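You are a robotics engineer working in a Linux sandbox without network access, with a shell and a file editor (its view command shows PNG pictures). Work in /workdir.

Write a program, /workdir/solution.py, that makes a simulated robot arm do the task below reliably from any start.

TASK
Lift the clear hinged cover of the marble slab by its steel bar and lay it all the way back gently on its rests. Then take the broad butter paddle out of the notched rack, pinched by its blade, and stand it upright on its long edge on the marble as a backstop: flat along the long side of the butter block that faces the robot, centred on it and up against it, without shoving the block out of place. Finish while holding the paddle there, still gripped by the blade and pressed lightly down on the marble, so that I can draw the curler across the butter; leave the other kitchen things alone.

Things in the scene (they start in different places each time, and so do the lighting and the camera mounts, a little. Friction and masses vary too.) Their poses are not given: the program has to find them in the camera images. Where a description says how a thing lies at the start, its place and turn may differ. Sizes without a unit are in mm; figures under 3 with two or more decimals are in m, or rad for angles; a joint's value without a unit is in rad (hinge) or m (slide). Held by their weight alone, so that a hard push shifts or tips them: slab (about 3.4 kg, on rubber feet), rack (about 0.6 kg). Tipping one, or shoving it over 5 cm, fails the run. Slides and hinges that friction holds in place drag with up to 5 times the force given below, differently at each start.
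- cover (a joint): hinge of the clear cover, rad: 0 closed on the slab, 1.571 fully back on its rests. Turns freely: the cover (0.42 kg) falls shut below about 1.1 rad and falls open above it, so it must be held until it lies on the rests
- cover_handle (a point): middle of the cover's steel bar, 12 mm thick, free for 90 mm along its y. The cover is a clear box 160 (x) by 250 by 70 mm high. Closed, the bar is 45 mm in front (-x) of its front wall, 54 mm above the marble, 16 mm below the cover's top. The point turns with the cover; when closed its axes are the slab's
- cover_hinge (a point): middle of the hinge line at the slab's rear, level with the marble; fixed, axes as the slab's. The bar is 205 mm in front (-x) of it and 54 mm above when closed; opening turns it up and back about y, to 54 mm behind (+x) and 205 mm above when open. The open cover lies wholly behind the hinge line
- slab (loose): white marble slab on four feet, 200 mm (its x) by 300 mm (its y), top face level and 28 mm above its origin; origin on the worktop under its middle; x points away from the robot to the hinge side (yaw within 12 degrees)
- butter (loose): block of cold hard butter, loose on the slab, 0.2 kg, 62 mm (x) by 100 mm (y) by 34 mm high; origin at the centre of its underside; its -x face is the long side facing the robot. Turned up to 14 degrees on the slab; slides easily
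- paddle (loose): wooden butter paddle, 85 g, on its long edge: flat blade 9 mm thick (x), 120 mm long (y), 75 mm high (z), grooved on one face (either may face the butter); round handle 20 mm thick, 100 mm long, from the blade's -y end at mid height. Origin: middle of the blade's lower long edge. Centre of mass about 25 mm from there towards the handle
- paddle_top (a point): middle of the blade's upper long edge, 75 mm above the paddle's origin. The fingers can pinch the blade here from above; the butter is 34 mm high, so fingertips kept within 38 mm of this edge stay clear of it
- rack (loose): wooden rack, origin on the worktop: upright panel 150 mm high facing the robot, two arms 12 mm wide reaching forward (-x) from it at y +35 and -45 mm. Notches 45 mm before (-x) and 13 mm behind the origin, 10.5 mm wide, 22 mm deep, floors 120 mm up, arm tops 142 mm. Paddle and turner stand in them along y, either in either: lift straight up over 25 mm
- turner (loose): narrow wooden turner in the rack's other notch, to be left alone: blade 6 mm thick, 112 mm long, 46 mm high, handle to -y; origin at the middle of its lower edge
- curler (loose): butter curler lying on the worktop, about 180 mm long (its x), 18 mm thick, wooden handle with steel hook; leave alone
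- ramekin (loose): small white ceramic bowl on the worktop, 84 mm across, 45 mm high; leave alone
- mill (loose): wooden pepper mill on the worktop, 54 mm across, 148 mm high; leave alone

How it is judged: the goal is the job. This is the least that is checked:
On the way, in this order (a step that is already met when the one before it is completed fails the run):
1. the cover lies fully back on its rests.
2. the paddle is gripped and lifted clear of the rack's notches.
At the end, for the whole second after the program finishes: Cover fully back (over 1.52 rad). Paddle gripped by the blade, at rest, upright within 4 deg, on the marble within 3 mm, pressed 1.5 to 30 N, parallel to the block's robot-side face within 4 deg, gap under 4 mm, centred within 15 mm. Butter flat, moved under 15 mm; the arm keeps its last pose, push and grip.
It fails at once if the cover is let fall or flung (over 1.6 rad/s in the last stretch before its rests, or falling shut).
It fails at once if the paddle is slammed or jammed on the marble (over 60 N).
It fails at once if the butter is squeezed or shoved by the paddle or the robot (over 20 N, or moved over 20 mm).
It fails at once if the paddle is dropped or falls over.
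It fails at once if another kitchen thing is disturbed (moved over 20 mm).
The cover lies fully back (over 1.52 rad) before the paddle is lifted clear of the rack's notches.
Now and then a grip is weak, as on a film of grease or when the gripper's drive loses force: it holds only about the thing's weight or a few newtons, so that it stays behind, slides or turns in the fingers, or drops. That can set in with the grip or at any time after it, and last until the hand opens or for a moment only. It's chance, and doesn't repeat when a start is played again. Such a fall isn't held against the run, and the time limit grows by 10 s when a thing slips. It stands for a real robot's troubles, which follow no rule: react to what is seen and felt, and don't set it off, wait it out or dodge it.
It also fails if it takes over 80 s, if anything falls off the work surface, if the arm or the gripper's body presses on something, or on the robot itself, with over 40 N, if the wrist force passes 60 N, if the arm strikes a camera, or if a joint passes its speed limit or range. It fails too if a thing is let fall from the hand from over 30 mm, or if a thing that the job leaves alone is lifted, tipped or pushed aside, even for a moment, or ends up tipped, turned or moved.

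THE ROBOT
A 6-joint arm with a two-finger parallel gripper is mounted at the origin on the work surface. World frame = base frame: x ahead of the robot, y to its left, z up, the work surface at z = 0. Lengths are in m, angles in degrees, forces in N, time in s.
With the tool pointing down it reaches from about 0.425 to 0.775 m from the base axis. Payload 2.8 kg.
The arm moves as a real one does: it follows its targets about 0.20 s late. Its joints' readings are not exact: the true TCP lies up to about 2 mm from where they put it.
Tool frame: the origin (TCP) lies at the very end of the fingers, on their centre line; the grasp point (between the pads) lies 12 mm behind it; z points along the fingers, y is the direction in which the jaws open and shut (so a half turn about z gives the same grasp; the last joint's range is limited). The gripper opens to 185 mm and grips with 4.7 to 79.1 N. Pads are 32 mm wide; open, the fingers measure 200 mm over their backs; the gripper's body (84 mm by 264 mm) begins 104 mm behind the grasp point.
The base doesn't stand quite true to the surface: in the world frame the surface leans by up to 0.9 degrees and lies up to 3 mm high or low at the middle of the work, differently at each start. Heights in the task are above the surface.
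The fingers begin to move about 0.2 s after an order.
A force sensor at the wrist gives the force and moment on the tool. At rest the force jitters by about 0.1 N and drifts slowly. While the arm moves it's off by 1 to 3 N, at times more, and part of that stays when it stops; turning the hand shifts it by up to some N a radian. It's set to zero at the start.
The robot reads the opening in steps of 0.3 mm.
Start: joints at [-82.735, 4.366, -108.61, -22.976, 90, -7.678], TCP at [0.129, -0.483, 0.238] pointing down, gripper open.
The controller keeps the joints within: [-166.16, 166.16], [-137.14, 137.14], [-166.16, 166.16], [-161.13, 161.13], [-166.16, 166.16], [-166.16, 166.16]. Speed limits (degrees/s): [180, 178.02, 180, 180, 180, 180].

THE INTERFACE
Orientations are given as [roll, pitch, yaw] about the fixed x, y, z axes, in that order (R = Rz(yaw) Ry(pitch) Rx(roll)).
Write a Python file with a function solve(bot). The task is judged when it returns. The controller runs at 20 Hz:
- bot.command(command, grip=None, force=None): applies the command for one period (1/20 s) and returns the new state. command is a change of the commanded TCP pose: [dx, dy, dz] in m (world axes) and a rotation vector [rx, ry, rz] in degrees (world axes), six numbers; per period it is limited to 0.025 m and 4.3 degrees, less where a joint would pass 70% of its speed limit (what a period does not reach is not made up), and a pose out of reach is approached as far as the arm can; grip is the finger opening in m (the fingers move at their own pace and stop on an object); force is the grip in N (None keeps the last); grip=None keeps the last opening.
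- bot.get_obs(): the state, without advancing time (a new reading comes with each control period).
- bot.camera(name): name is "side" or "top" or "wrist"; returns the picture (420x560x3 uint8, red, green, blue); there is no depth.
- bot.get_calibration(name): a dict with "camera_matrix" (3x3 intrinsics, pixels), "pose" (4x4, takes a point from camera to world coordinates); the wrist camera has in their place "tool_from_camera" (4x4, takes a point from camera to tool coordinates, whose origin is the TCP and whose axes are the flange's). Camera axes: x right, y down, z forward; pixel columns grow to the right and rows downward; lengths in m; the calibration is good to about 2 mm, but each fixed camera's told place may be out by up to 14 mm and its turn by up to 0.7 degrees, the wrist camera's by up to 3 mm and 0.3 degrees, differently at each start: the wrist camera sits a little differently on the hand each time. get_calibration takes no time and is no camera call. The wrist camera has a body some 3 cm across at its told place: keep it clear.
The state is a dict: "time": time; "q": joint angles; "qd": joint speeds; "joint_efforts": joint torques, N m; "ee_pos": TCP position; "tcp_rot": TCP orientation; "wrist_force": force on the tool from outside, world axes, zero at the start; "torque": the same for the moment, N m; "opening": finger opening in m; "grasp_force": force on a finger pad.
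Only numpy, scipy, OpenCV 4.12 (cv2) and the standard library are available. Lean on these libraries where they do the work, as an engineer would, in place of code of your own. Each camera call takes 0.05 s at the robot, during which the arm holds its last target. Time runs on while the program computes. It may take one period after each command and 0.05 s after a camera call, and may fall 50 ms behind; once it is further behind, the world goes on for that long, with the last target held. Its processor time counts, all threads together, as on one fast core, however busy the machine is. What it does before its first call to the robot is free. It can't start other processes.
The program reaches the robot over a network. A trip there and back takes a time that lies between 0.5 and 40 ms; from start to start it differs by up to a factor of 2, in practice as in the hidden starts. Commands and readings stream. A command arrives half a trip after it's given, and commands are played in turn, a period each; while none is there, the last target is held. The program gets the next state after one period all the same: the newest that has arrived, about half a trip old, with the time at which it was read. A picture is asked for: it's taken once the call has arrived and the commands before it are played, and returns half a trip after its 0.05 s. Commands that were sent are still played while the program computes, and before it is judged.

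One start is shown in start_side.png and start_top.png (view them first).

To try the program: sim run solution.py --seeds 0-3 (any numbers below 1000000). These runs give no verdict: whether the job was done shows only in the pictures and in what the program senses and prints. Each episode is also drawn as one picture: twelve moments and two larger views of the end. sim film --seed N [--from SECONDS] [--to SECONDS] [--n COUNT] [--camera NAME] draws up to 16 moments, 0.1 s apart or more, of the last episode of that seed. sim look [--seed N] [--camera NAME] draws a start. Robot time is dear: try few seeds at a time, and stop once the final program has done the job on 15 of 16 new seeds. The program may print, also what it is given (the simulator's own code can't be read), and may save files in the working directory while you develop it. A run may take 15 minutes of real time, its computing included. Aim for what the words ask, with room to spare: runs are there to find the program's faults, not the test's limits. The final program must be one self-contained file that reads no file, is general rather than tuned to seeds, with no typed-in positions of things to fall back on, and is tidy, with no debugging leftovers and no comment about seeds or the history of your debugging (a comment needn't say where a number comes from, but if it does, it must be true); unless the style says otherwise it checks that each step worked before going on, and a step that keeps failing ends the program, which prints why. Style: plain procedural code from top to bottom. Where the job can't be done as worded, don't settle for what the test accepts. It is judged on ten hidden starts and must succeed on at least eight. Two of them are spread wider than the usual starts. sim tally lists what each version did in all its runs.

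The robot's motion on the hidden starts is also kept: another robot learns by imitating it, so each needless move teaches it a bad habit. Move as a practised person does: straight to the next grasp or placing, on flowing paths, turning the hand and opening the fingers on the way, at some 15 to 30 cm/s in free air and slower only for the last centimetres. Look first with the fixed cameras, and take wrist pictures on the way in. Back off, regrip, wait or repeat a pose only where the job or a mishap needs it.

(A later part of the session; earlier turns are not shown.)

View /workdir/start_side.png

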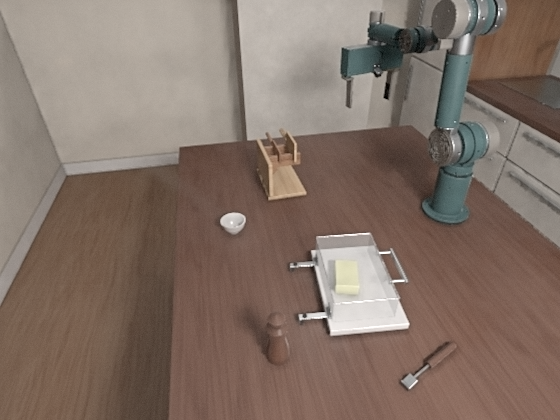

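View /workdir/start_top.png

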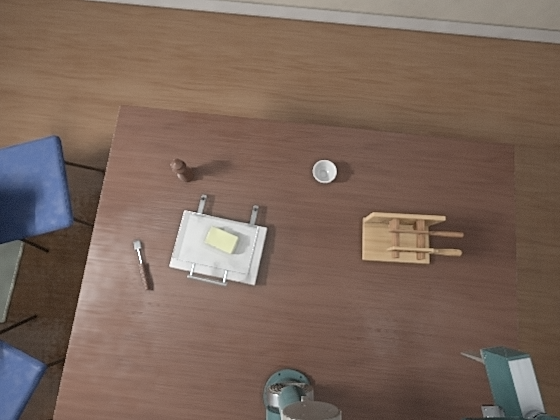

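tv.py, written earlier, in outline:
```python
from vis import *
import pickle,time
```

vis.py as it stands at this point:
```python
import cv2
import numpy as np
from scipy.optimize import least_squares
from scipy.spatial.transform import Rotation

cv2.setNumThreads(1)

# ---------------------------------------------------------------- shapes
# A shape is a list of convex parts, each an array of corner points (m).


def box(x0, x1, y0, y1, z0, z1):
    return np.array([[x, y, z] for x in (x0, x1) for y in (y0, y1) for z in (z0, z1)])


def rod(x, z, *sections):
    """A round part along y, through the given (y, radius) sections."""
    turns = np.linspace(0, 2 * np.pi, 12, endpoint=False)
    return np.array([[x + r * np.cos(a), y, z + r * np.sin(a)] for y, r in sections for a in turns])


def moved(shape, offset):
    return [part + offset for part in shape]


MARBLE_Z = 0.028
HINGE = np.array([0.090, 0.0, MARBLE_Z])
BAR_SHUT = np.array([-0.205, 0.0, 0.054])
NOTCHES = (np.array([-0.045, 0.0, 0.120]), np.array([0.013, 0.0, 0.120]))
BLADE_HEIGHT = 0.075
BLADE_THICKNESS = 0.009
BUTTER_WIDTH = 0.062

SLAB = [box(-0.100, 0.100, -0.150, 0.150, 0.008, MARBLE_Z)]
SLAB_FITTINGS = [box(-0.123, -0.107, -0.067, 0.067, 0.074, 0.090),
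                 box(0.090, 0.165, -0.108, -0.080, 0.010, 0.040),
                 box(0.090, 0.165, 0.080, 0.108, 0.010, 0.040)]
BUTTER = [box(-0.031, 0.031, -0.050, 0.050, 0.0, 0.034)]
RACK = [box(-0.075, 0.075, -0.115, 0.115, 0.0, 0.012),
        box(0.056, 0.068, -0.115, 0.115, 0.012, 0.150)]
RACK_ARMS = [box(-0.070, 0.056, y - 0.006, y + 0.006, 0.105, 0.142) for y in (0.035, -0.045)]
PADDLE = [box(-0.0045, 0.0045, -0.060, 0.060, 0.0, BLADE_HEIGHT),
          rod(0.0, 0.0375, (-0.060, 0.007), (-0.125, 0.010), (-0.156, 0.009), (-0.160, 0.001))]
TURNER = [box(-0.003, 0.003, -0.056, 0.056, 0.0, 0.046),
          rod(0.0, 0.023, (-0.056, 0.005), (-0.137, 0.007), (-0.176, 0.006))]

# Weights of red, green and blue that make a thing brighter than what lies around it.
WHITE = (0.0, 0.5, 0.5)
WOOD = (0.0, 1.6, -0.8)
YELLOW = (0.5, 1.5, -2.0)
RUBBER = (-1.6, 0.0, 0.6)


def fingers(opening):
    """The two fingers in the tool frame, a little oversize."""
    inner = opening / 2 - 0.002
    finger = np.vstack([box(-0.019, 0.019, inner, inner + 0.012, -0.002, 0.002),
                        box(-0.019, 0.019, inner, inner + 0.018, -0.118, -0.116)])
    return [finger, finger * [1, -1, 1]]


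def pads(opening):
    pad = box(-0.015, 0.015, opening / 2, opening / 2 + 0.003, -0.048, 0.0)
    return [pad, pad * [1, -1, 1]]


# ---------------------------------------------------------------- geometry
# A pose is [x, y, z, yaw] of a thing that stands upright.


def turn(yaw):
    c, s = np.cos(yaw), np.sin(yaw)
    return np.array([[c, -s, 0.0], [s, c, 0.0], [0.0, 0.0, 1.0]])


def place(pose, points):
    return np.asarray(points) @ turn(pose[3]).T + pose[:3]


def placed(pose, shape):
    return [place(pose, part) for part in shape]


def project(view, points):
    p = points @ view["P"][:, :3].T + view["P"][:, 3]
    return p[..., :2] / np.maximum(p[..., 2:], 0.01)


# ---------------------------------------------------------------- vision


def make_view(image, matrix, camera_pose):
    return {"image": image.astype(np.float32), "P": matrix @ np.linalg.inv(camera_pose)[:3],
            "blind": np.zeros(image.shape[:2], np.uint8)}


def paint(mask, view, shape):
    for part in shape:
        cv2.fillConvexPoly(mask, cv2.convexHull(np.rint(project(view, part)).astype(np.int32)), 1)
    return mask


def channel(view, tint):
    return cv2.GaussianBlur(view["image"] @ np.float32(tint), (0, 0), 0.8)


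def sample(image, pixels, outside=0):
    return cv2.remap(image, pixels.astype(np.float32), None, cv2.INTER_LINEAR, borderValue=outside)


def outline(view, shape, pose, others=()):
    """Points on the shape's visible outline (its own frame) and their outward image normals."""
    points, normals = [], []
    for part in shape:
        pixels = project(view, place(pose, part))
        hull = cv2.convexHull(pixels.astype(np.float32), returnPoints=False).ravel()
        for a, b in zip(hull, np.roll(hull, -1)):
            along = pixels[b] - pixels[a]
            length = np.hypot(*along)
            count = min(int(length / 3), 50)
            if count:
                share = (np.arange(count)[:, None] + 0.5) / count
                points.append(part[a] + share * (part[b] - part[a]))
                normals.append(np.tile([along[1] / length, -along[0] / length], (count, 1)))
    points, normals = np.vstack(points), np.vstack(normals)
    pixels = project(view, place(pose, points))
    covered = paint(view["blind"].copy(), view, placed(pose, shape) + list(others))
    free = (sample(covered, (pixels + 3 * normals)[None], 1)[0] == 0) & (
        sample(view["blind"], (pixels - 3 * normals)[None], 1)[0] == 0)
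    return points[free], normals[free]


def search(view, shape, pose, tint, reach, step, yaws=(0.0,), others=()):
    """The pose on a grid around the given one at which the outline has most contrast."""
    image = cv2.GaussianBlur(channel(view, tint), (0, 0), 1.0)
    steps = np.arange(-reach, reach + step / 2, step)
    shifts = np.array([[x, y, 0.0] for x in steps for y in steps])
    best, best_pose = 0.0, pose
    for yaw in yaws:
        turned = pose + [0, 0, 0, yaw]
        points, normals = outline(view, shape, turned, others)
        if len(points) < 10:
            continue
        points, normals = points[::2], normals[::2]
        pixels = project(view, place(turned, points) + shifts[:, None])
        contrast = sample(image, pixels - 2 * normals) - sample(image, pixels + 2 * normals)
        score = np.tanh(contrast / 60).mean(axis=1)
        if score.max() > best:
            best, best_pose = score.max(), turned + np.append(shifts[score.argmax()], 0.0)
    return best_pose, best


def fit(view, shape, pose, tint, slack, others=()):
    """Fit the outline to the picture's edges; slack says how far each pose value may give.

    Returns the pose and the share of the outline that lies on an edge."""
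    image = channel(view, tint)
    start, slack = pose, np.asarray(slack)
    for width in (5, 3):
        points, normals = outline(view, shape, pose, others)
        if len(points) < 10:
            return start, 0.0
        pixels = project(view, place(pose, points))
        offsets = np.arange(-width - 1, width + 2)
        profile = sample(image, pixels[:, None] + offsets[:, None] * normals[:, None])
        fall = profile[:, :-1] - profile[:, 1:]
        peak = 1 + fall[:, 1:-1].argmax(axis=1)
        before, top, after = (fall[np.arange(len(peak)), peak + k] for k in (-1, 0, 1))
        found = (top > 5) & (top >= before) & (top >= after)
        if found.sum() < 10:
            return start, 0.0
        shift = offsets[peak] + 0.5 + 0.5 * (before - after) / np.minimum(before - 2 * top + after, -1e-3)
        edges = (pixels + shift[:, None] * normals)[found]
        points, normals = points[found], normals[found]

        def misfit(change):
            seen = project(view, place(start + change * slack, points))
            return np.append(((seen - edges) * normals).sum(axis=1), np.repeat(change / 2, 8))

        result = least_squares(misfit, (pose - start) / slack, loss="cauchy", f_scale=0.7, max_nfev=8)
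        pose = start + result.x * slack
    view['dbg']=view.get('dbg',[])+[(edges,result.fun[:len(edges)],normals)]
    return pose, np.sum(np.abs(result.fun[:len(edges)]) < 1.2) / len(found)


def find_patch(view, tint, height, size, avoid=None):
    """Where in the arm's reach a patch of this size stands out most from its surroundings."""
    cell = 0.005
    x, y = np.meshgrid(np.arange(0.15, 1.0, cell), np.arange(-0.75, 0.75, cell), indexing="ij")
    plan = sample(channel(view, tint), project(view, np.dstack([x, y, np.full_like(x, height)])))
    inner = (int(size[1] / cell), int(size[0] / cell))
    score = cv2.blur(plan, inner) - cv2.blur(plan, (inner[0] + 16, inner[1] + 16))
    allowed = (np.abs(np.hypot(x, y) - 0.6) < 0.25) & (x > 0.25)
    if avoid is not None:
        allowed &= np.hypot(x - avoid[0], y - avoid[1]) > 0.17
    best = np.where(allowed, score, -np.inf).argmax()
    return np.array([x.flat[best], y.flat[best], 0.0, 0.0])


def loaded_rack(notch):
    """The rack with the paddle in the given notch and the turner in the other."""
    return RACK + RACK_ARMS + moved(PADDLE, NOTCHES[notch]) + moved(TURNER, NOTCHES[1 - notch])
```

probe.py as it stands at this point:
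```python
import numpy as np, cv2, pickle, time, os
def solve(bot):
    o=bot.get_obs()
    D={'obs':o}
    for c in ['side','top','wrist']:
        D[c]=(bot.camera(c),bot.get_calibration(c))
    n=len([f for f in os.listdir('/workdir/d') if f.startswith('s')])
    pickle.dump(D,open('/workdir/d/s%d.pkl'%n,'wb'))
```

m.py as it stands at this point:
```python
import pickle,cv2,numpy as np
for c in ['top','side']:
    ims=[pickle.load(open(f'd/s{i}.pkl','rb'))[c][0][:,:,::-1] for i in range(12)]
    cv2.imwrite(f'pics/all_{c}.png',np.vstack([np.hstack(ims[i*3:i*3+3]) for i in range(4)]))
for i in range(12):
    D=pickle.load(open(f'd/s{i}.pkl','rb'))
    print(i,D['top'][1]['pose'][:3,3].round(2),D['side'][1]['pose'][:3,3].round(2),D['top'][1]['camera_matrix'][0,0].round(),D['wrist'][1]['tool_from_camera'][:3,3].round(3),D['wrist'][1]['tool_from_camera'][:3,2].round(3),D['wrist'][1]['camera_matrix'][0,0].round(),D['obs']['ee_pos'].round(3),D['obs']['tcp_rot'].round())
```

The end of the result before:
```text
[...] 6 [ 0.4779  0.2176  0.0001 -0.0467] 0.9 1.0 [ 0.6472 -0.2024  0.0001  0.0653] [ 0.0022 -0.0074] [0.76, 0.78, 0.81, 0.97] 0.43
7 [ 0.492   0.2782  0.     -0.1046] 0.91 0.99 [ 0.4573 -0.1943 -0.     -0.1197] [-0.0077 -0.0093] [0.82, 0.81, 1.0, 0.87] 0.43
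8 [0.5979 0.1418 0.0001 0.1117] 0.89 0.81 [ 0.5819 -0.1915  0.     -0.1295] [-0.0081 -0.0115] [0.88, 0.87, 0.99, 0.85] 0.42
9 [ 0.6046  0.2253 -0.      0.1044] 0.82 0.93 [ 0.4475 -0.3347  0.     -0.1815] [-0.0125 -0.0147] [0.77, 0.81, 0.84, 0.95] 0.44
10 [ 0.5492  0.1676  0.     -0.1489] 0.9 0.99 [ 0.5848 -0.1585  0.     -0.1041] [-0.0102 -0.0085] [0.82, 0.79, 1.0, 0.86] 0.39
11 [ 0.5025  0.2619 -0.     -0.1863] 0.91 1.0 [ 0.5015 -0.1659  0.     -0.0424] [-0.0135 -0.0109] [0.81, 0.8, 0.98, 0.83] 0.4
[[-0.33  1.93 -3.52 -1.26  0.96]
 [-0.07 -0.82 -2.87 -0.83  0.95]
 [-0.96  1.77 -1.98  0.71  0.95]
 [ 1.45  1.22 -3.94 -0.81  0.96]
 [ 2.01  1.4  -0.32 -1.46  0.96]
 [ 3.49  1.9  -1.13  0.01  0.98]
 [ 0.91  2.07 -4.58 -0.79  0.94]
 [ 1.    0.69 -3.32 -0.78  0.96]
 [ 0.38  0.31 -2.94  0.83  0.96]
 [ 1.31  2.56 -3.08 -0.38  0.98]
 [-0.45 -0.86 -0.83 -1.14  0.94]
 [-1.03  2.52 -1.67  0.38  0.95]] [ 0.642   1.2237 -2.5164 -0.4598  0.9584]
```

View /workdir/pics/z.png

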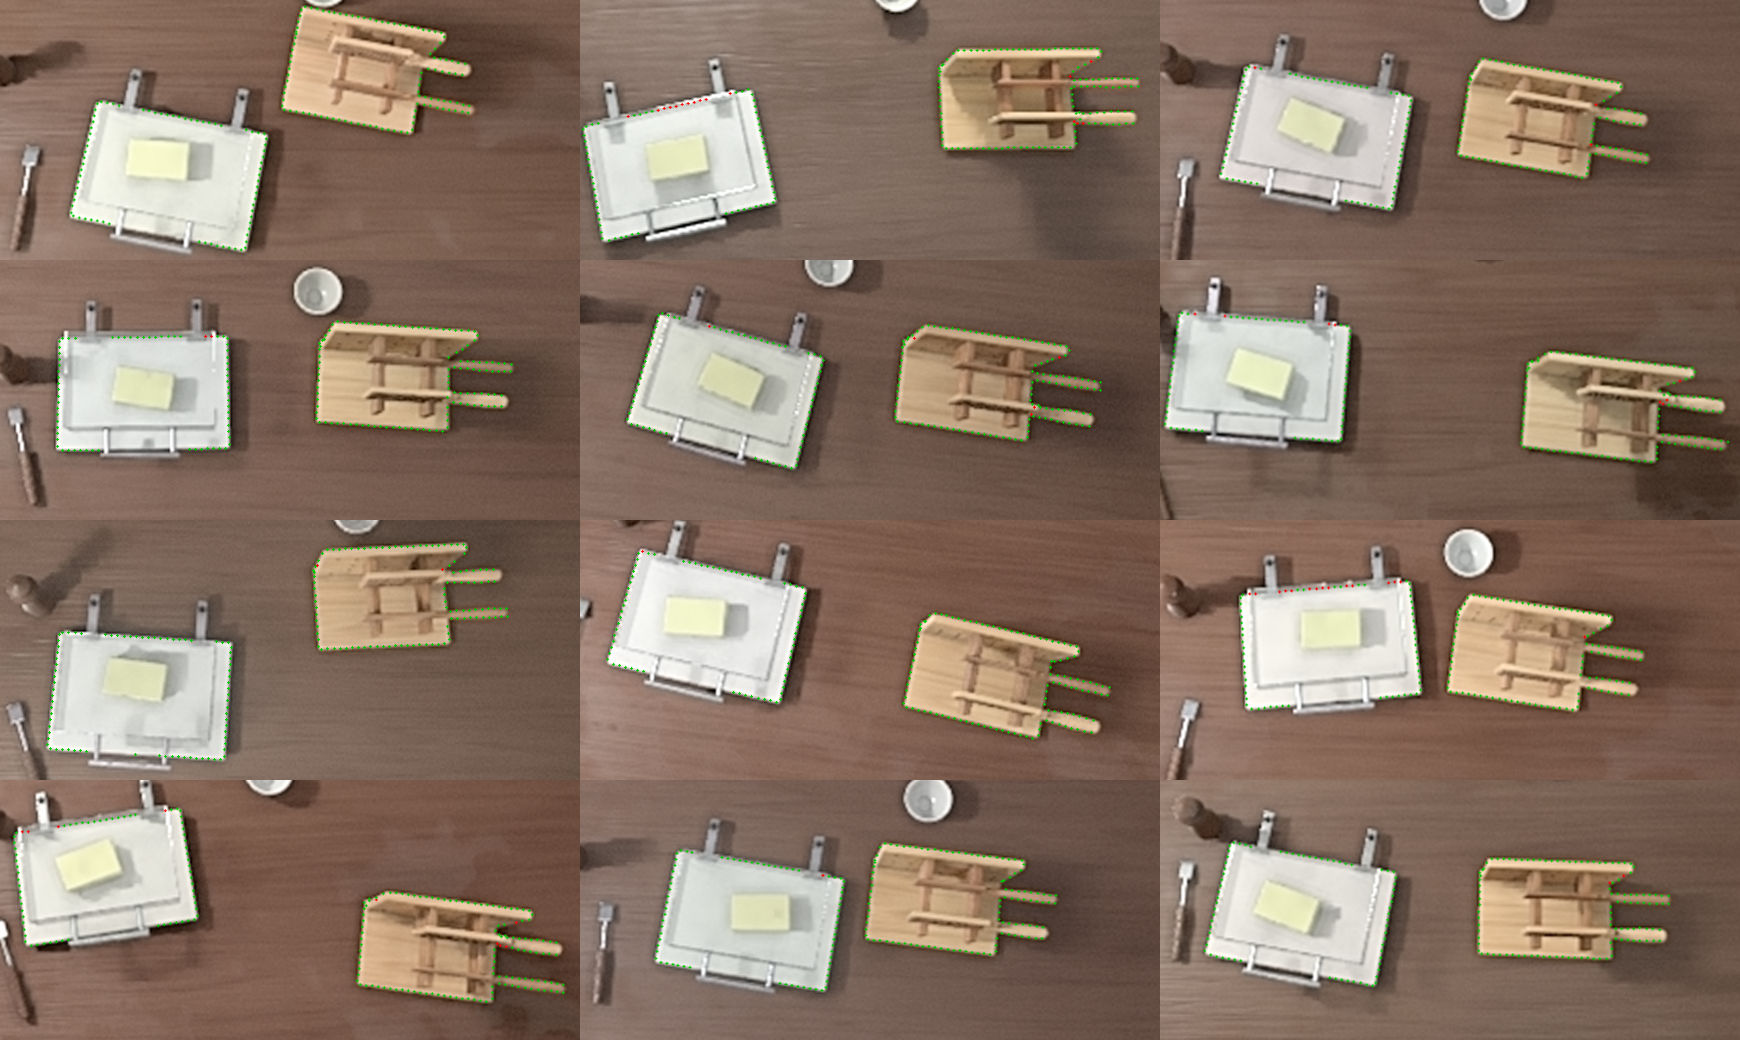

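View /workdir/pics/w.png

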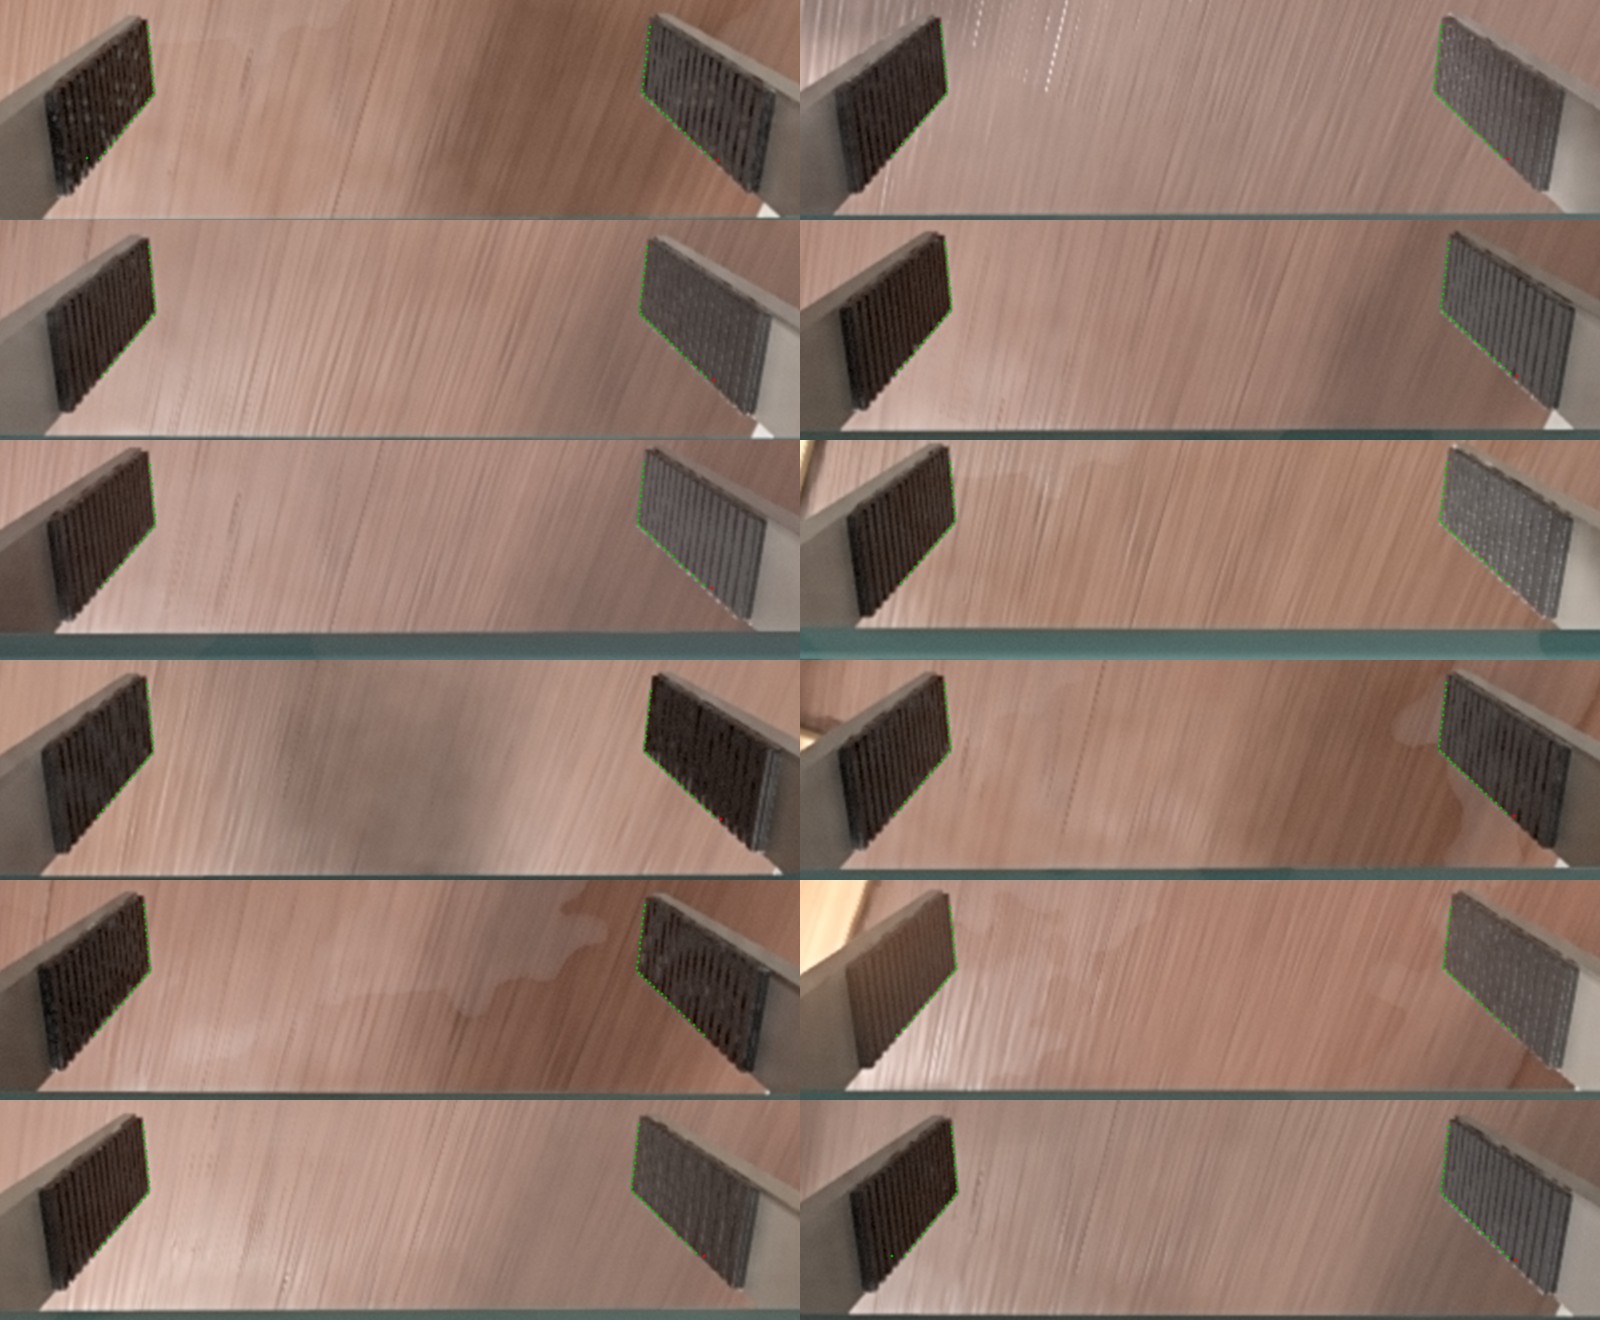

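```bash
cd /workdir; cat > tv2.py <<'E'
from tv import *
log,pics=pickle.load(open('d/p2.pkl','rb'))
def wv(p,o):
    T=np.eye(4);T[:3,:3]=Rotation.from_euler('xyz',o['tcp_rot'],degrees=True).as_matrix();T[:3,3]=o['ee_pos']
    M=p[5]['tool_from_camera'].copy(); M[:3,3]-=np.array([-.33,1.93,-2])*1e-3
    v=make_view(p[2],p[5]['camera_matrix'],T@M); v['blind'][304:]=1
    paint(v['blind'],v,[f@T[:3,:3].T+T[:3,3] for f in fingers(o['opening'])]); return v
out=[]
for i,p in enumerate(pics[:11]):
  for k in ((3,4) if p[0]=='mov' else (4,)):
    v=wv(p,p[k]); t=time.time()
    if i<6:
        r=np.array([0.6598,-0.1394,0,-0.2084]); r,sc=search(v,loaded_rack(1),r,WOOD,.03,.004); t1=time.time()-t
        r,q=fit(v,loaded_rack(1),r,WOOD,[.02,.02,.004,.05]); 
        pp=np.r_[place(r,NOTCHES[1]),r[3]]
        p2,q2=fit(v,PADDLE,pp,WOOD,[.003,.01,.0005,.003],placed(r,RACK+RACK_ARMS))
        print(p[0],k,r,round(sc,2),round(q,2),(p2-pp)*1e3,q2,round(t1,3),round(time.time()-t,3))
    else:
        s=np.array([0.4944,0.1832,0.0,-0.2086]); s,sc=search(v,SLAB,s,WHITE,.03,.004); s,q=fit(v,SLAB,s,WHITE,[.02,.02,.004,.05],placed(s,SLAB_FITTINGS)); t1=time.time()-t
        b=np.r_[place(s,[0.01,0,.028]),s[3]]; b,sc2=search(v,BUTTER,b,YELLOW,.04,.005,np.radians([-12,-4,4,12])); b,q2=fit(v,BUTTER,b,YELLOW,[.02,.02,.001,.1])
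        print(p[0],k,s,round(sc,2),round(q,2),b,round(sc2,2),round(q2,2),round(t1,3),round(time.time()-t,3))
  if i in (0,2,4,7,8,9): out.append(draw(v,(260,165),(400,330),2))
cv2.imwrite('pics/w.png',np.vstack([np.hstack(out[i:i+2]) for i in range(0,6,2)]))
E
python3 tv2.py
```

View /workdir/pics/w.png

```text
rack1 4 [ 0.6532 -0.1401  0.002  -0.1998] 0.76 0.96 [-0.2114 -0.5342 -0.0304  0.5627] 0.9459459459459459 0.03 0.086
rack2 4 [ 0.6536 -0.1403  0.0013 -0.2006] 0.79 0.94 [ 0.0795 -0.1501  0.0055  0.2026] 1.0 0.018 0.069
rack3 4 [ 0.6533 -0.1406  0.0013 -0.1988] 0.64 0.88 [-0.6319 -2.1154  0.0317  1.8115] 1.0 0.015 0.073
mov 3 [ 0.6534 -0.1403  0.0008 -0.1995] 0.76 0.91 [-0.4519 -1.951   0.0004  0.5599] 1.0 0.014 0.071
mov 4 [ 0.6468 -0.133   0.0028 -0.1936] 0.6 0.91 [-0.4113 -1.8804 -0.0006  0.2819] 1.0 0.014 0.073
mov 3 [ 0.6538 -0.1398  0.0006 -0.1998] 0.77 0.94 [-0.8038 -4.2109 -0.009  -0.0881] 0.9473684210526315 0.013 0.064
mov 4 [ 0.6453 -0.1301  0.0029 -0.1922] 0.74 0.95 [-0.7897 -4.4137 -0.0089 -0.0858] 0.9473684210526315 0.013 0.065
mov 3 [ 0.6563 -0.1414 -0.0013 -0.1997] 0.76 0.92 [0. 0. 0. 0.] 0.0 0.013 0.05
mov 4 [ 0.648  -0.1294  0.0019 -0.1904] 0.75 0.92 [0. 0. 0. 0.] 0.0 0.012 0.05
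slab1 4 [ 0.4937  0.1799 -0.0004 -0.193 ] 0.72 0.7 [ 0.5102  0.2086  0.0276 -0.0758] 0.36 0.94 0.03 0.062
mov 3 [ 0.4857  0.1809 -0.0002 -0.1909] 0.69 0.98 [ 0.5097  0.2012  0.0277 -0.0754] 0.33 0.92 0.027 0.059
mov 4 [ 0.4842  0.1868 -0.0046 -0.2012] 0.72 0.99 [ 0.5085  0.2067  0.0234 -0.0857] 0.33 0.89 0.032 0.067
slab2 4 [ 0.4856  0.1816  0.0016 -0.1909] 0.7 0.98 [ 0.5093  0.2001  0.0291 -0.0789] 0.44 0.57 0.029 0.067
slab3 4 [ 0.4851  0.1814  0.0014 -0.1918] 0.65 0.95 [ 0.5143  0.202   0.0195 -0.0822] 0.37 0.88 0.028 0.07
slab4 4 [ 0.4895  0.1823  0.0107 -0.1908] 0.76 0.89 [ 0.5094  0.1984  0.0383 -0.0717] 0.48 0.92 0.032 0.071
```

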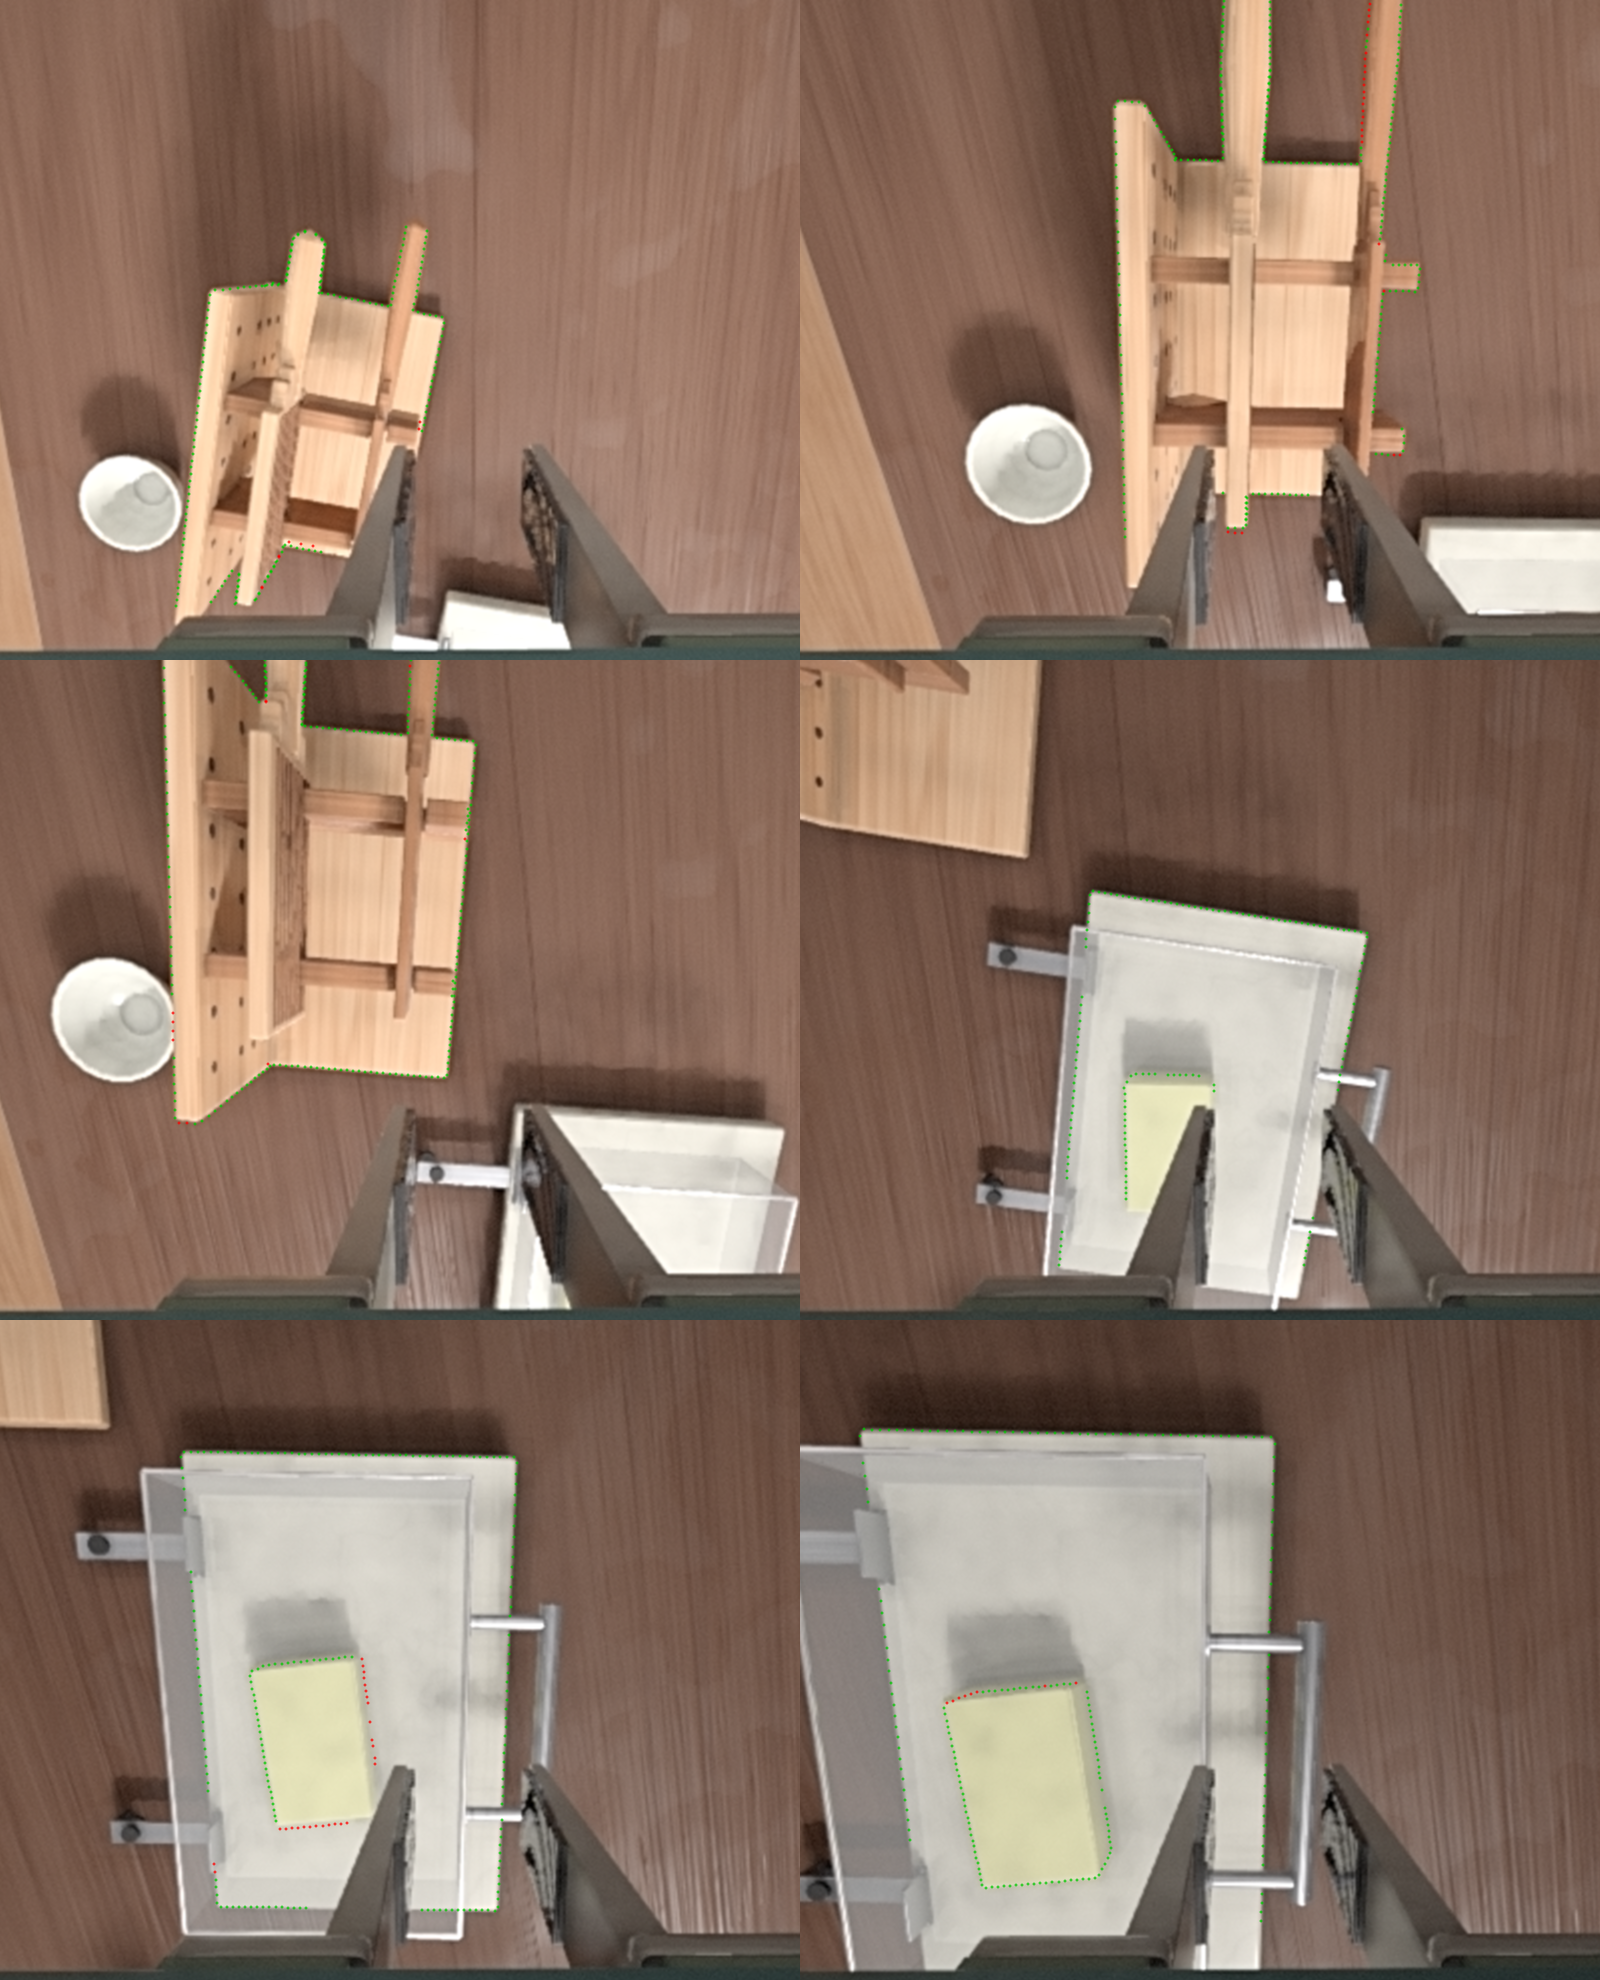

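```bash
cd /workdir; cat > ctl.py <<'E'


# ---------------------------------------------------------------- motion
# "arm" is a dict: the robot, its latest state, and the commanded pose with the goal it heads for.

PERIOD = 0.05
CRUISE = 0.28
ACCELERATION = 0.8
MAX_SPIN = np.radians(50)
UP = np.array([0.0, 0.0, 1.0])


class Failed(Exception):
    pass


def hand(yaw, lean=0.0):
    """Fingers down, jaws along the x axis of a thing with this yaw, tips leaning away from the robot."""
    return Rotation.from_euler("xzyz", [np.pi, -np.pi / 2, -lean, yaw])


def tool_pose(state):
    pose = np.eye(4)
    pose[:3, :3] = Rotation.from_euler("xyz", state["tcp_rot"], degrees=True).as_matrix()
    pose[:3, 3] = state["ee_pos"]
    return pose


def command(arm, position, rotation):
    shift = position - arm["position"]
    spin = (rotation * arm["rotation"].inv()).as_rotvec(degrees=True)
    arm["state"] = arm["bot"].command(np.append(shift, spin), grip=arm["grip"], force=arm["force"])
    arm.update(position=position, rotation=rotation, velocity=shift / PERIOD)


def advance(arm):
    """One period towards the goal, with limited speed and acceleration."""
    way = arm["goal"] - arm["position"]
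    distance = max(np.linalg.norm(way), 1e-9)
    speed = min(arm["speed"], np.sqrt(1.2 * ACCELERATION * distance), distance / PERIOD)
    change = way / distance * speed - arm["velocity"]
    change *= min(1.0, ACCELERATION * PERIOD / max(np.linalg.norm(change), 1e-9))
    shift = (arm["velocity"] + change) * PERIOD
    spin = (arm["heading"] * arm["rotation"].inv()).as_rotvec()
    share = min(1.0, max(1.5 * np.linalg.norm(shift), 0.001) / distance,
                MAX_SPIN * PERIOD / max(np.linalg.norm(spin), 1e-9))
    command(arm, arm["position"] + shift, Rotation.from_rotvec(spin * share) * arm["rotation"])


def travel(arm, goal, heading, speed=CRUISE, near=0.0002):
    """Head for the goal until it is this near; with a large value the hand flows on into the next move."""
    arm.update(goal=np.array(goal), heading=heading, speed=speed)
    while np.linalg.norm(arm["goal"] - arm["position"]) > near:
        advance(arm)
        if np.linalg.norm(arm["state"]["wrist_force"]) > 30:
            halt(arm)
            raise Failed("the hand ran into something")


def swing(arm, goal, heading, height, near):
    """Travel round the base to the goal, at the given height on the way."""
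    start, first = arm["position"], arm["rotation"]
    angles = np.arctan2([start[1], goal[1]], [start[0], goal[0]])
    radii = np.hypot([start[0], goal[0]], [start[1], goal[1]])
    spin = (heading * first.inv()).as_rotvec()
    count = int(abs(angles[1] - angles[0]) / 0.2) + 1
    for share in np.arange(1, count) / count:
        angle, radius = (np.interp(share, [0, 1], ends) for ends in (angles, radii))
        travel(arm, [radius * np.cos(angle), radius * np.sin(angle), height],
               Rotation.from_rotvec(spin * share) * first, near=0.08)
    travel(arm, goal, heading, near=near)


def hold(arm, seconds):
    for _ in range(round(seconds / PERIOD)):
        advance(arm)


def halt(arm):
    """Take back the lead that the target has over the arm."""
    arm["goal"] = arm["state"]["ee_pos"].copy()
    arm["heading"] = arm["rotation"]
    command(arm, arm["goal"], arm["rotation"])
    arm["velocity"] = np.zeros(3)


def pinch(arm, thickness, force):
    """Close the fingers; true if they come to rest on something this thick."""
    arm.update(grip=0.0, force=force)
    for count in range(30):
        before = arm["state"]["opening"]
        advance(arm)
        if count > 5 and abs(arm["state"]["opening"] - before) < 0.0004:
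            break
    return abs(arm["state"]["opening"] - thickness) < 0.003


def release(arm, opening):
    arm["grip"] = opening
    for _ in range(30):
        advance(arm)
        if arm["state"]["opening"] > min(opening - 0.002, 0.022):
            break


# ---------------------------------------------------------------- looking

PICTURE_TIME = 0.05
FIRST_HIDDEN_ROW = 304  # the gripper's body fills the wrist picture from here down


def calibrate_wrist(arm):
    """Correct the wrist camera's place by where it sees the pads of the open fingers."""
    calibration = arm["bot"].get_calibration("wrist")
    mount, opening = calibration["tool_from_camera"].copy(), arm["state"]["opening"]
    view = make_view(arm["bot"].camera("wrist"), calibration["camera_matrix"], mount)
    behind = np.vstack([box(-0.013, 0.03, opening / 2 + 0.003, opening / 2 + 0.02, -0.12, -0.003),
                        box(0.012, 0.03, opening / 2, opening / 2 + 0.02, -0.12, -0.003)])
    view["blind"][:226] = view["blind"][FIRST_HIDDEN_ROW:] = 1
    behind = [behind[:8], behind[8:], behind[:8] * [1, -1, 1], behind[8:] * [1, -1, 1]]
    error, quality = fit(view, pads(opening), np.zeros(4), RUBBER, [0.003, 0.003, 0.003, 0.001], behind)
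    if quality > 0.6:
        mount[:3, 3] -= error[:3]
    arm.update(mount=mount, matrix=calibration["camera_matrix"])


def look(arm):
    """A wrist picture, taken without stopping."""
    before = arm["state"]
    image = arm["bot"].camera("wrist")
    after = arm["bot"].get_obs()
    advance(arm)
    share = np.clip(1 - PICTURE_TIME / max(after["time"] - before["time"], 1e-3), 0, 1)
    tool = tool_pose(before)
    tool[:3, 3] += share * (after["ee_pos"] - before["ee_pos"])
    view = make_view(image, arm["matrix"], tool @ arm["mount"])
    view["tool"] = tool
    view["blind"][FIRST_HIDDEN_ROW:] = 1
    paint(view["blind"], view, [part @ tool[:3, :3].T + tool[:3, 3] for part in fingers(before["opening"])])
    return view


def survey(bot):
    """Rough poses from the top camera: slab, butter (relative to the slab), rack, and the paddle's notch."""
    calibration = bot.get_calibration("top")
    yaws = np.radians(np.arange(-25, 26, 5))
    slack = [0.02, 0.02, 0.0005, 0.1]
    for _ in range(3):
        view = make_view(bot.camera("top"), calibration["camera_matrix"], calibration["pose"])
        slab = search(view, SLAB, find_patch(view, WHITE, MARBLE_Z, (0.2, 0.3)), WHITE, 0.03, 0.005, yaws)
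        slab, slab_quality = fit(view, SLAB, slab, WHITE, slack, placed(slab, SLAB_FITTINGS))
        butter = search(view, BUTTER, compose(slab, [0.01, 0, MARBLE_Z, 0]), YELLOW, 0.05, 0.005, yaws[1:-1:2])
        butter, butter_quality = fit(view, BUTTER, butter, YELLOW, slack)
        rack = search(view, RACK, find_patch(view, WOOD, 0.04, (0.15, 0.23), slab), WOOD, 0.04, 0.005, yaws)
        fits = [fit(view, loaded_rack(notch), rack, WOOD, slack) for notch in (0, 1)]
        notch = int(fits[1][1] > fits[0][1])
        if min(slab_quality, butter_quality, fits[notch][1]) > 0.5:
            return slab, relative(slab, butter), fits[notch][0], notch
    raise Failed("the top camera does not show the slab, the butter and the rack")


def locate_slab(arm, slab):
    for _ in range(3):
        view = look(arm)
        guess = search(view, SLAB, slab, WHITE, 0.032, 0.004)
        advance(arm)
        found, quality = fit(view, SLAB, guess, WHITE, [0.02, 0.02, 0.003, 0.05], placed(guess, SLAB_FITTINGS))
        print("slab", found, quality)
        if quality > 0.6:
            return found
    raise Failed("the wrist camera does not show the slab")


def locate_rack(arm, rack, notch):
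    for _ in range(3):
        view = look(arm)
        guess = search(view, loaded_rack(notch), rack, WOOD, 0.032, 0.004)
        advance(arm)
        found, quality = fit(view, loaded_rack(notch), guess, WOOD, [0.02, 0.02, 0.003, 0.05])
        advance(arm)
        seat = compose(found, [*NOTCHES[notch], 0])
        paddle, q2 = fit(view, PADDLE, seat, WOOD, [0.002, 0.01, 0.0003, 0.002], placed(found, RACK + RACK_ARMS))
        print("rack", found, quality, relative(seat, paddle), q2)
        if quality > 0.6:
            return paddle
    raise Failed("the wrist camera does not show the rack")


# ---------------------------------------------------------------- the cover

BAR_THICKNESS = 0.012
BAR_DEPTH = 0.018  # fingertips beyond the bar's axis
BAR_FORCE = 20.0
OPEN_ANGLE = np.pi / 2
CLEAR_HEIGHT = 0.255  # fingertips above everything on the worktop
EASY_REACH = 0.74


def bar_at(slab, angle):
    return place(slab, HINGE + Rotation.from_euler("y", angle).apply(BAR_SHUT))


def hand_on_bar(slab, angle):
    """Pose of the hand with the cover at this angle; it leans out where the reach asks for it."""
    lean = max(0.0, np.hypot(*bar_at(slab, OPEN_ANGLE)[:2]) - EASY_REACH) / 0.25
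    rotation = hand(slab[3], lean * (angle / OPEN_ANGLE) ** 2)
    return bar_at(slab, angle) + rotation.apply([0, 0, BAR_DEPTH]), rotation


def swing_cover(arm, slab):
    angle, rate, forces = 0.0, 0.0, []
    forward = turn(slab[3])[:, 0]
    while angle < OPEN_ANGLE + 0.035:
        rate = min(rate + 0.08, 0.8, np.sqrt(0.05 ** 2 + 2.4 * max(OPEN_ANGLE - 0.025 - angle, 0)))
        angle += rate * PERIOD
        command(arm, *hand_on_bar(slab, angle))
        forces.append(arm["state"]["wrist_force"] @ forward)
        if arm["state"]["opening"] < BAR_THICKNESS / 2:
            halt(arm)
            return False
        if angle > OPEN_ANGLE - 0.025 and forces[-1] < np.median(forces[-12:]) - 2.5:
            break
    print("cover end", angle)
    halt(arm)
    return True


def open_cover(arm, slab):
    arm["grip"] = 0.040
    swing(arm, bar_at(slab, 0) + 0.10 * UP, hand(slab[3]), CLEAR_HEIGHT, near=0.012)
    slab = locate_slab(arm, slab)
    position, rotation = hand_on_bar(slab, 0)
    travel(arm, position + 0.045 * UP, rotation, 0.2, near=0.02)
    travel(arm, position, rotation, 0.12)
    print(pinch(arm, BAR_THICKNESS, BAR_FORCE))
    print(swing_cover(arm, slab))
    release(arm, 0.036)
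    travel(arm, arm["position"] + arm["rotation"].apply([0, 0, -0.055]), arm["rotation"], 0.2, near=0.025)
    return slab


# ---------------------------------------------------------------- the paddle

PINCH = np.array([0.0, -0.024, BLADE_HEIGHT - 0.023])
BLADE_FORCE = 20.0
CARRY_HEIGHT = 0.205


def solve(bot):
    state = bot.get_obs()
    rotation = Rotation.from_euler("xyz", state["tcp_rot"], degrees=True)
    arm = {"bot": bot, "state": state, "position": state["ee_pos"].copy(), "rotation": rotation,
           "velocity": np.zeros(3), "grip": None, "force": None}
    calibrate_wrist(arm)
    slab, butter, rack, notch = survey(bot)
    print(slab, butter, rack, notch)
    slab = open_cover(arm, slab)
    paddle = compose(rack, [*NOTCHES[notch], 0])
    above = place(paddle, PINCH) + 0.08 * UP
    travel(arm, above + 0.01 * UP, hand(rack[3]), near=0.015)
    paddle = locate_rack(arm, rack, notch)
    grasp, rotation = place(paddle, PINCH), hand(paddle[3])
    travel(arm, grasp + 0.04 * UP, rotation, 0.2, near=0.015)
    travel(arm, grasp, rotation, 0.12)
    print(pinch(arm, BLADE_THICKNESS, BLADE_FORCE))
    look(arm)
    travel(arm, grasp + 0.09 * UP, rotation, 0.15, near=0.03)
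    look(arm)
    butter = compose(slab, butter)
    stand = compose(butter, [-0.0355, 0, 0, 0])
    rotation = hand(stand[3])
    over = place(stand, PINCH + [-0.02, 0, 0])
    travel(arm, [*over[:2], CARRY_HEIGHT + PINCH[2]], rotation, near=0.05)
    travel(arm, over + 0.05 * UP, rotation, near=0.03)
    look(arm)
    hold(arm, 0.6)
    view = look(arm)
    held = placed(compose(np.append(view["tool"][:3, 3], stand[3]), [*-PINCH, 0]), PADDLE)
    paint(view["blind"], view, held)
    found, quality = fit(view, BUTTER, butter, YELLOW, [0.01, 0.01, 0.0005, 0.05])
    print("butter", found, relative(butter, found), quality)
    stand = compose(found, [-0.0355, 0, 0, 0])
    rotation = hand(stand[3])
    travel(arm, place(stand, PINCH + [-0.004, 0, 0.02]), rotation, 0.1, near=0.005)
    travel(arm, place(stand, PINCH + [0, 0, 0.006]), rotation, 0.05)
    hold(arm, 0.4)
    look(arm)
    base = arm["state"]["wrist_force"][2]
    arm.update(goal=place(stand, PINCH + [0, 0, -0.008]), speed=0.005)
    for _ in range(60):
        advance(arm)
        if arm["state"]["wrist_force"][2] - base > 3:
            break
    arm["goal"] = arm["position"]
    hold(arm, 1.5)
    print("touch", relative(stand, np.append(arm["state"]["ee_pos"], stand[3]))[:3] - PINCH)
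    look(arm)
E
python3 - <<'E'
s=open('/workdir/vis.py').read()
s=s.replace("    return best_pose, best\n","    return best_pose\n")
s=s.replace('''def project(view''','''def compose(pose, inner):
    return np.append(place(pose, inner[:3]), pose[3] + inner[3])


def relative(pose, other):
    return np.append((other[:3] - pose[:3]) @ turn(pose[3]), other[3] - pose[3])


def project(view''')
s=s.replace("    view['dbg']=view.get('dbg',[])+[(edges,result.fun[:len(edges)],normals)]\n","")
s=s.replace("opening / 2 + 0.003, -0.048, 0.0)","opening / 2 + 0.003, -0.048, -0.0015)")
open('/workdir/solution.py','w').write(s+open('/workdir/ctl.py').read())
E
cat > dev.py <<'E'
import numpy as np, pickle, os, types, traceback
np.set_printoptions(precision=4,suppress=True,linewidth=200)
def solve(bot):
    S={'__name__':'sol'}; exec(compile(open('/workdir/solution.py').read(),'solution.py','exec'),S)
    log=[];pics=[];fits=[]
    class B:
        def command(s,c,grip=None,force=None):
            o=bot.command(c,grip=grip,force=force); log.append((o,np.array(c),grip,force)); return o
        def get_obs(s): return bot.get_obs()
        def get_calibration(s,n): return bot.get_calibration(n)
        def camera(s,n):
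            a=bot.get_obs(); im=bot.camera(n); pics.append((n,im,a,bot.get_obs(),bot.get_calibration(n))); return im
    f0=S['fit']
    def fit(view,shape,pose,tint,slack,others=()):
        r=f0(view,shape,pose,tint,slack,others); fits.append((len(pics)-1,view['P'],view['blind'],shape,pose,tint,slack,others,r)); return r
    S['fit']=fit
    if os.path.exists('/workdir/inject.py'): exec(open('/workdir/inject.py').read(),dict(S=S,B=B,bot=bot,np=np,log=log))
    try: S['solve'](B())
    except Exception: print(traceback.format_exc())
    n=len([f for f in os.listdir('/workdir/d') if f.startswith('r')])
    F=np.array([l[0]['wrist_force'] for l in log]); print('log',n,'maxF',np.abs(F).max(0))
    pickle.dump((log,pics,fits),open('/workdir/d/r%d.pkl'%n,'wb'))
E
cat > t3.py <<'E'
import solution as S,pickle,numpy as np,time
np.set_printoptions(precision=4,suppress=True,linewidth=200)
for i in range(12):
    D=pickle.load(open(f'd/s{i}.pkl','rb'))
    class B:
        def camera(s,n): return D[n][0]
        def get_calibration(s,n): return D[n][1]
    t=time.time(); print(*S.survey(B()),round(time.time()-t,2))
print(S.hand(0,.3).as_matrix())
E
python3 t3.py; python3 -c "import matplotlib; print(matplotlib.__version__)"; sim run dev.py --seeds 0
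```

```text
[ 0.494   0.1832  0.0001 -0.2047] [0.0202 0.0217 0.028  0.1281] [ 0.6598 -0.1393  0.     -0.2098] 1 0.22
[0.477  0.293  0.     0.1793] [ 0.008  -0.0043  0.028  -0.0193] [ 0.5575 -0.2863 -0.     -0.0283] 0 0.19
[ 0.547   0.2027  0.0001 -0.1739] [ 0.014   0.0123  0.028  -0.1974] [ 0.5752 -0.1713  0.     -0.1634] 1 0.12
[0.6048 0.1779 0.     0.0352] [ 0.0029 -0.0027  0.028  -0.1717] [ 0.6316 -0.2502 -0.     -0.0508] 0 0.14
[ 0.5218  0.0892 -0.     -0.1789] [ 0.0146 -0.0062  0.028  -0.1607] [ 0.5636 -0.3311 -0.     -0.0649] 0 0.17
[ 0.5457  0.2543 -0.     -0.0987] [ 0.0011 -0.0058  0.028  -0.2084] [ 0.4751 -0.3204 -0.     -0.1404] 1 0.15
[ 0.4782  0.2176  0.0001 -0.0473] [ 0.0249  0.0079  0.028  -0.0623] [ 0.6469 -0.2024  0.      0.0599] 1 0.16
[ 0.4919  0.2783  0.     -0.1046] [0.0074 0.018  0.028  0.1667] [ 0.4573 -0.1943 -0.     -0.1195] 0 0.18
[0.598  0.1418 0.0001 0.1108] [ 0.0217 -0.0052  0.028  -0.0358] [ 0.582  -0.1915  0.     -0.1295] 0 0.2
[ 0.6045  0.2253 -0.      0.1034] [0.0186 0.0218 0.028  0.1969] [ 0.4476 -0.3347  0.     -0.1838] 1 0.23
[ 0.5493  0.1676  0.     -0.1491] [ 0.0131 -0.0185  0.028   0.1702] [ 0.5848 -0.1584  0.     -0.1037] 0 0.19
[ 0.5025  0.2619 -0.     -0.1858] [ 0.0034  0.0213  0.028  -0.1756] [ 0.5015 -0.1659  0.     -0.0424] 0 0.21
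seed 0: stopped at 0.11 s: the program stopped with an error, or used up its computing time (0.11 s)
  peaks (forces smoothed over 0.04 s; joint_speed as a share of its limit): {'wrist_N': 0.02, 'joint_speed': 0.0}
  printed:
    Traceback (most recent call last):
      File "/workdir/dev.py", line 21, in solve
        F=np.array([l[0]['wrist_force'] for l in log]); print('log',n,'maxF',np.abs(F).max(0))
                                                                             ~~~~~~~~~~~~~^^^
    ValueError: zero-size array to reduction operation maximum which has no identity
    [ 0.494   0.1832  0.0001 -0.2047] [0.0202 0.0217 0.028  0.1281] [ 0.6598 -0.1393  0.     -0.2098] 1
    Traceback (most recent call last):
      File "/workdir/dev.py", line 18, in solve
        try: S['solve'](B())
             ~~~~~~~~~~^^^^^
      File "solution.py", line 466, in solve
        slab = open_cover(arm, slab)
      File "solution.py", line 439, in open_cover
        swing(arm, bar_at(slab, 0) + 0.10 * UP, hand(slab[3]), CLEAR_HEIGHT, near=0.012)
                                                ~~~~^^^^^^^^^
      File "solution.py", line 228, in hand
        return Rotation.from_euler("xzyz", [np.pi, -np.pi / 2, -lean, yaw])
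               ~~~~~~~~~~~~~~~~~~~^^^^^^^^^^^^^^^^^^^^^^^^^^^^^^^^^^^^^^^^^
      File "scipy/spatial/transform/_rotation.pyx", line 1413, in scipy.spatial.transform._rotation.Rotation.from_euler
    ValueError: Expected axis specification to be a non-empty string of upto 3 characters, got xzyz
1 run
Traceback (most recent call last):
  File "/workdir/t3.py", line 9, in <module>
    print(S.hand(0,.3).as_matrix())
          ~~~~~~^^^^^^
  File "/workdir/solution.py", line 228, in hand
    return Rotation.from_euler("xzyz", [np.pi, -np.pi / 2, -lean, yaw])
           ~~~~~~~~~~~~~~~~~~~^^^^^^^^^^^^^^^^^^^^^^^^^^^^^^^^^^^^^^^^^
  File "scipy/spatial/transform/_rotation.pyx", line 1413, in scipy.spatial.transform._rotation.Rotation.from_euler
ValueError: Expected axis specification to be a non-empty string of upto 3 characters, got xzyz
Traceback (most recent call last):
  File "<string>", line 1, in <module>
    import matplotlib; print(matplotlib.__version__)
    ^^^^^^^^^^^^^^^^^
ModuleNotFoundError: No module named 'matplotlib'
```

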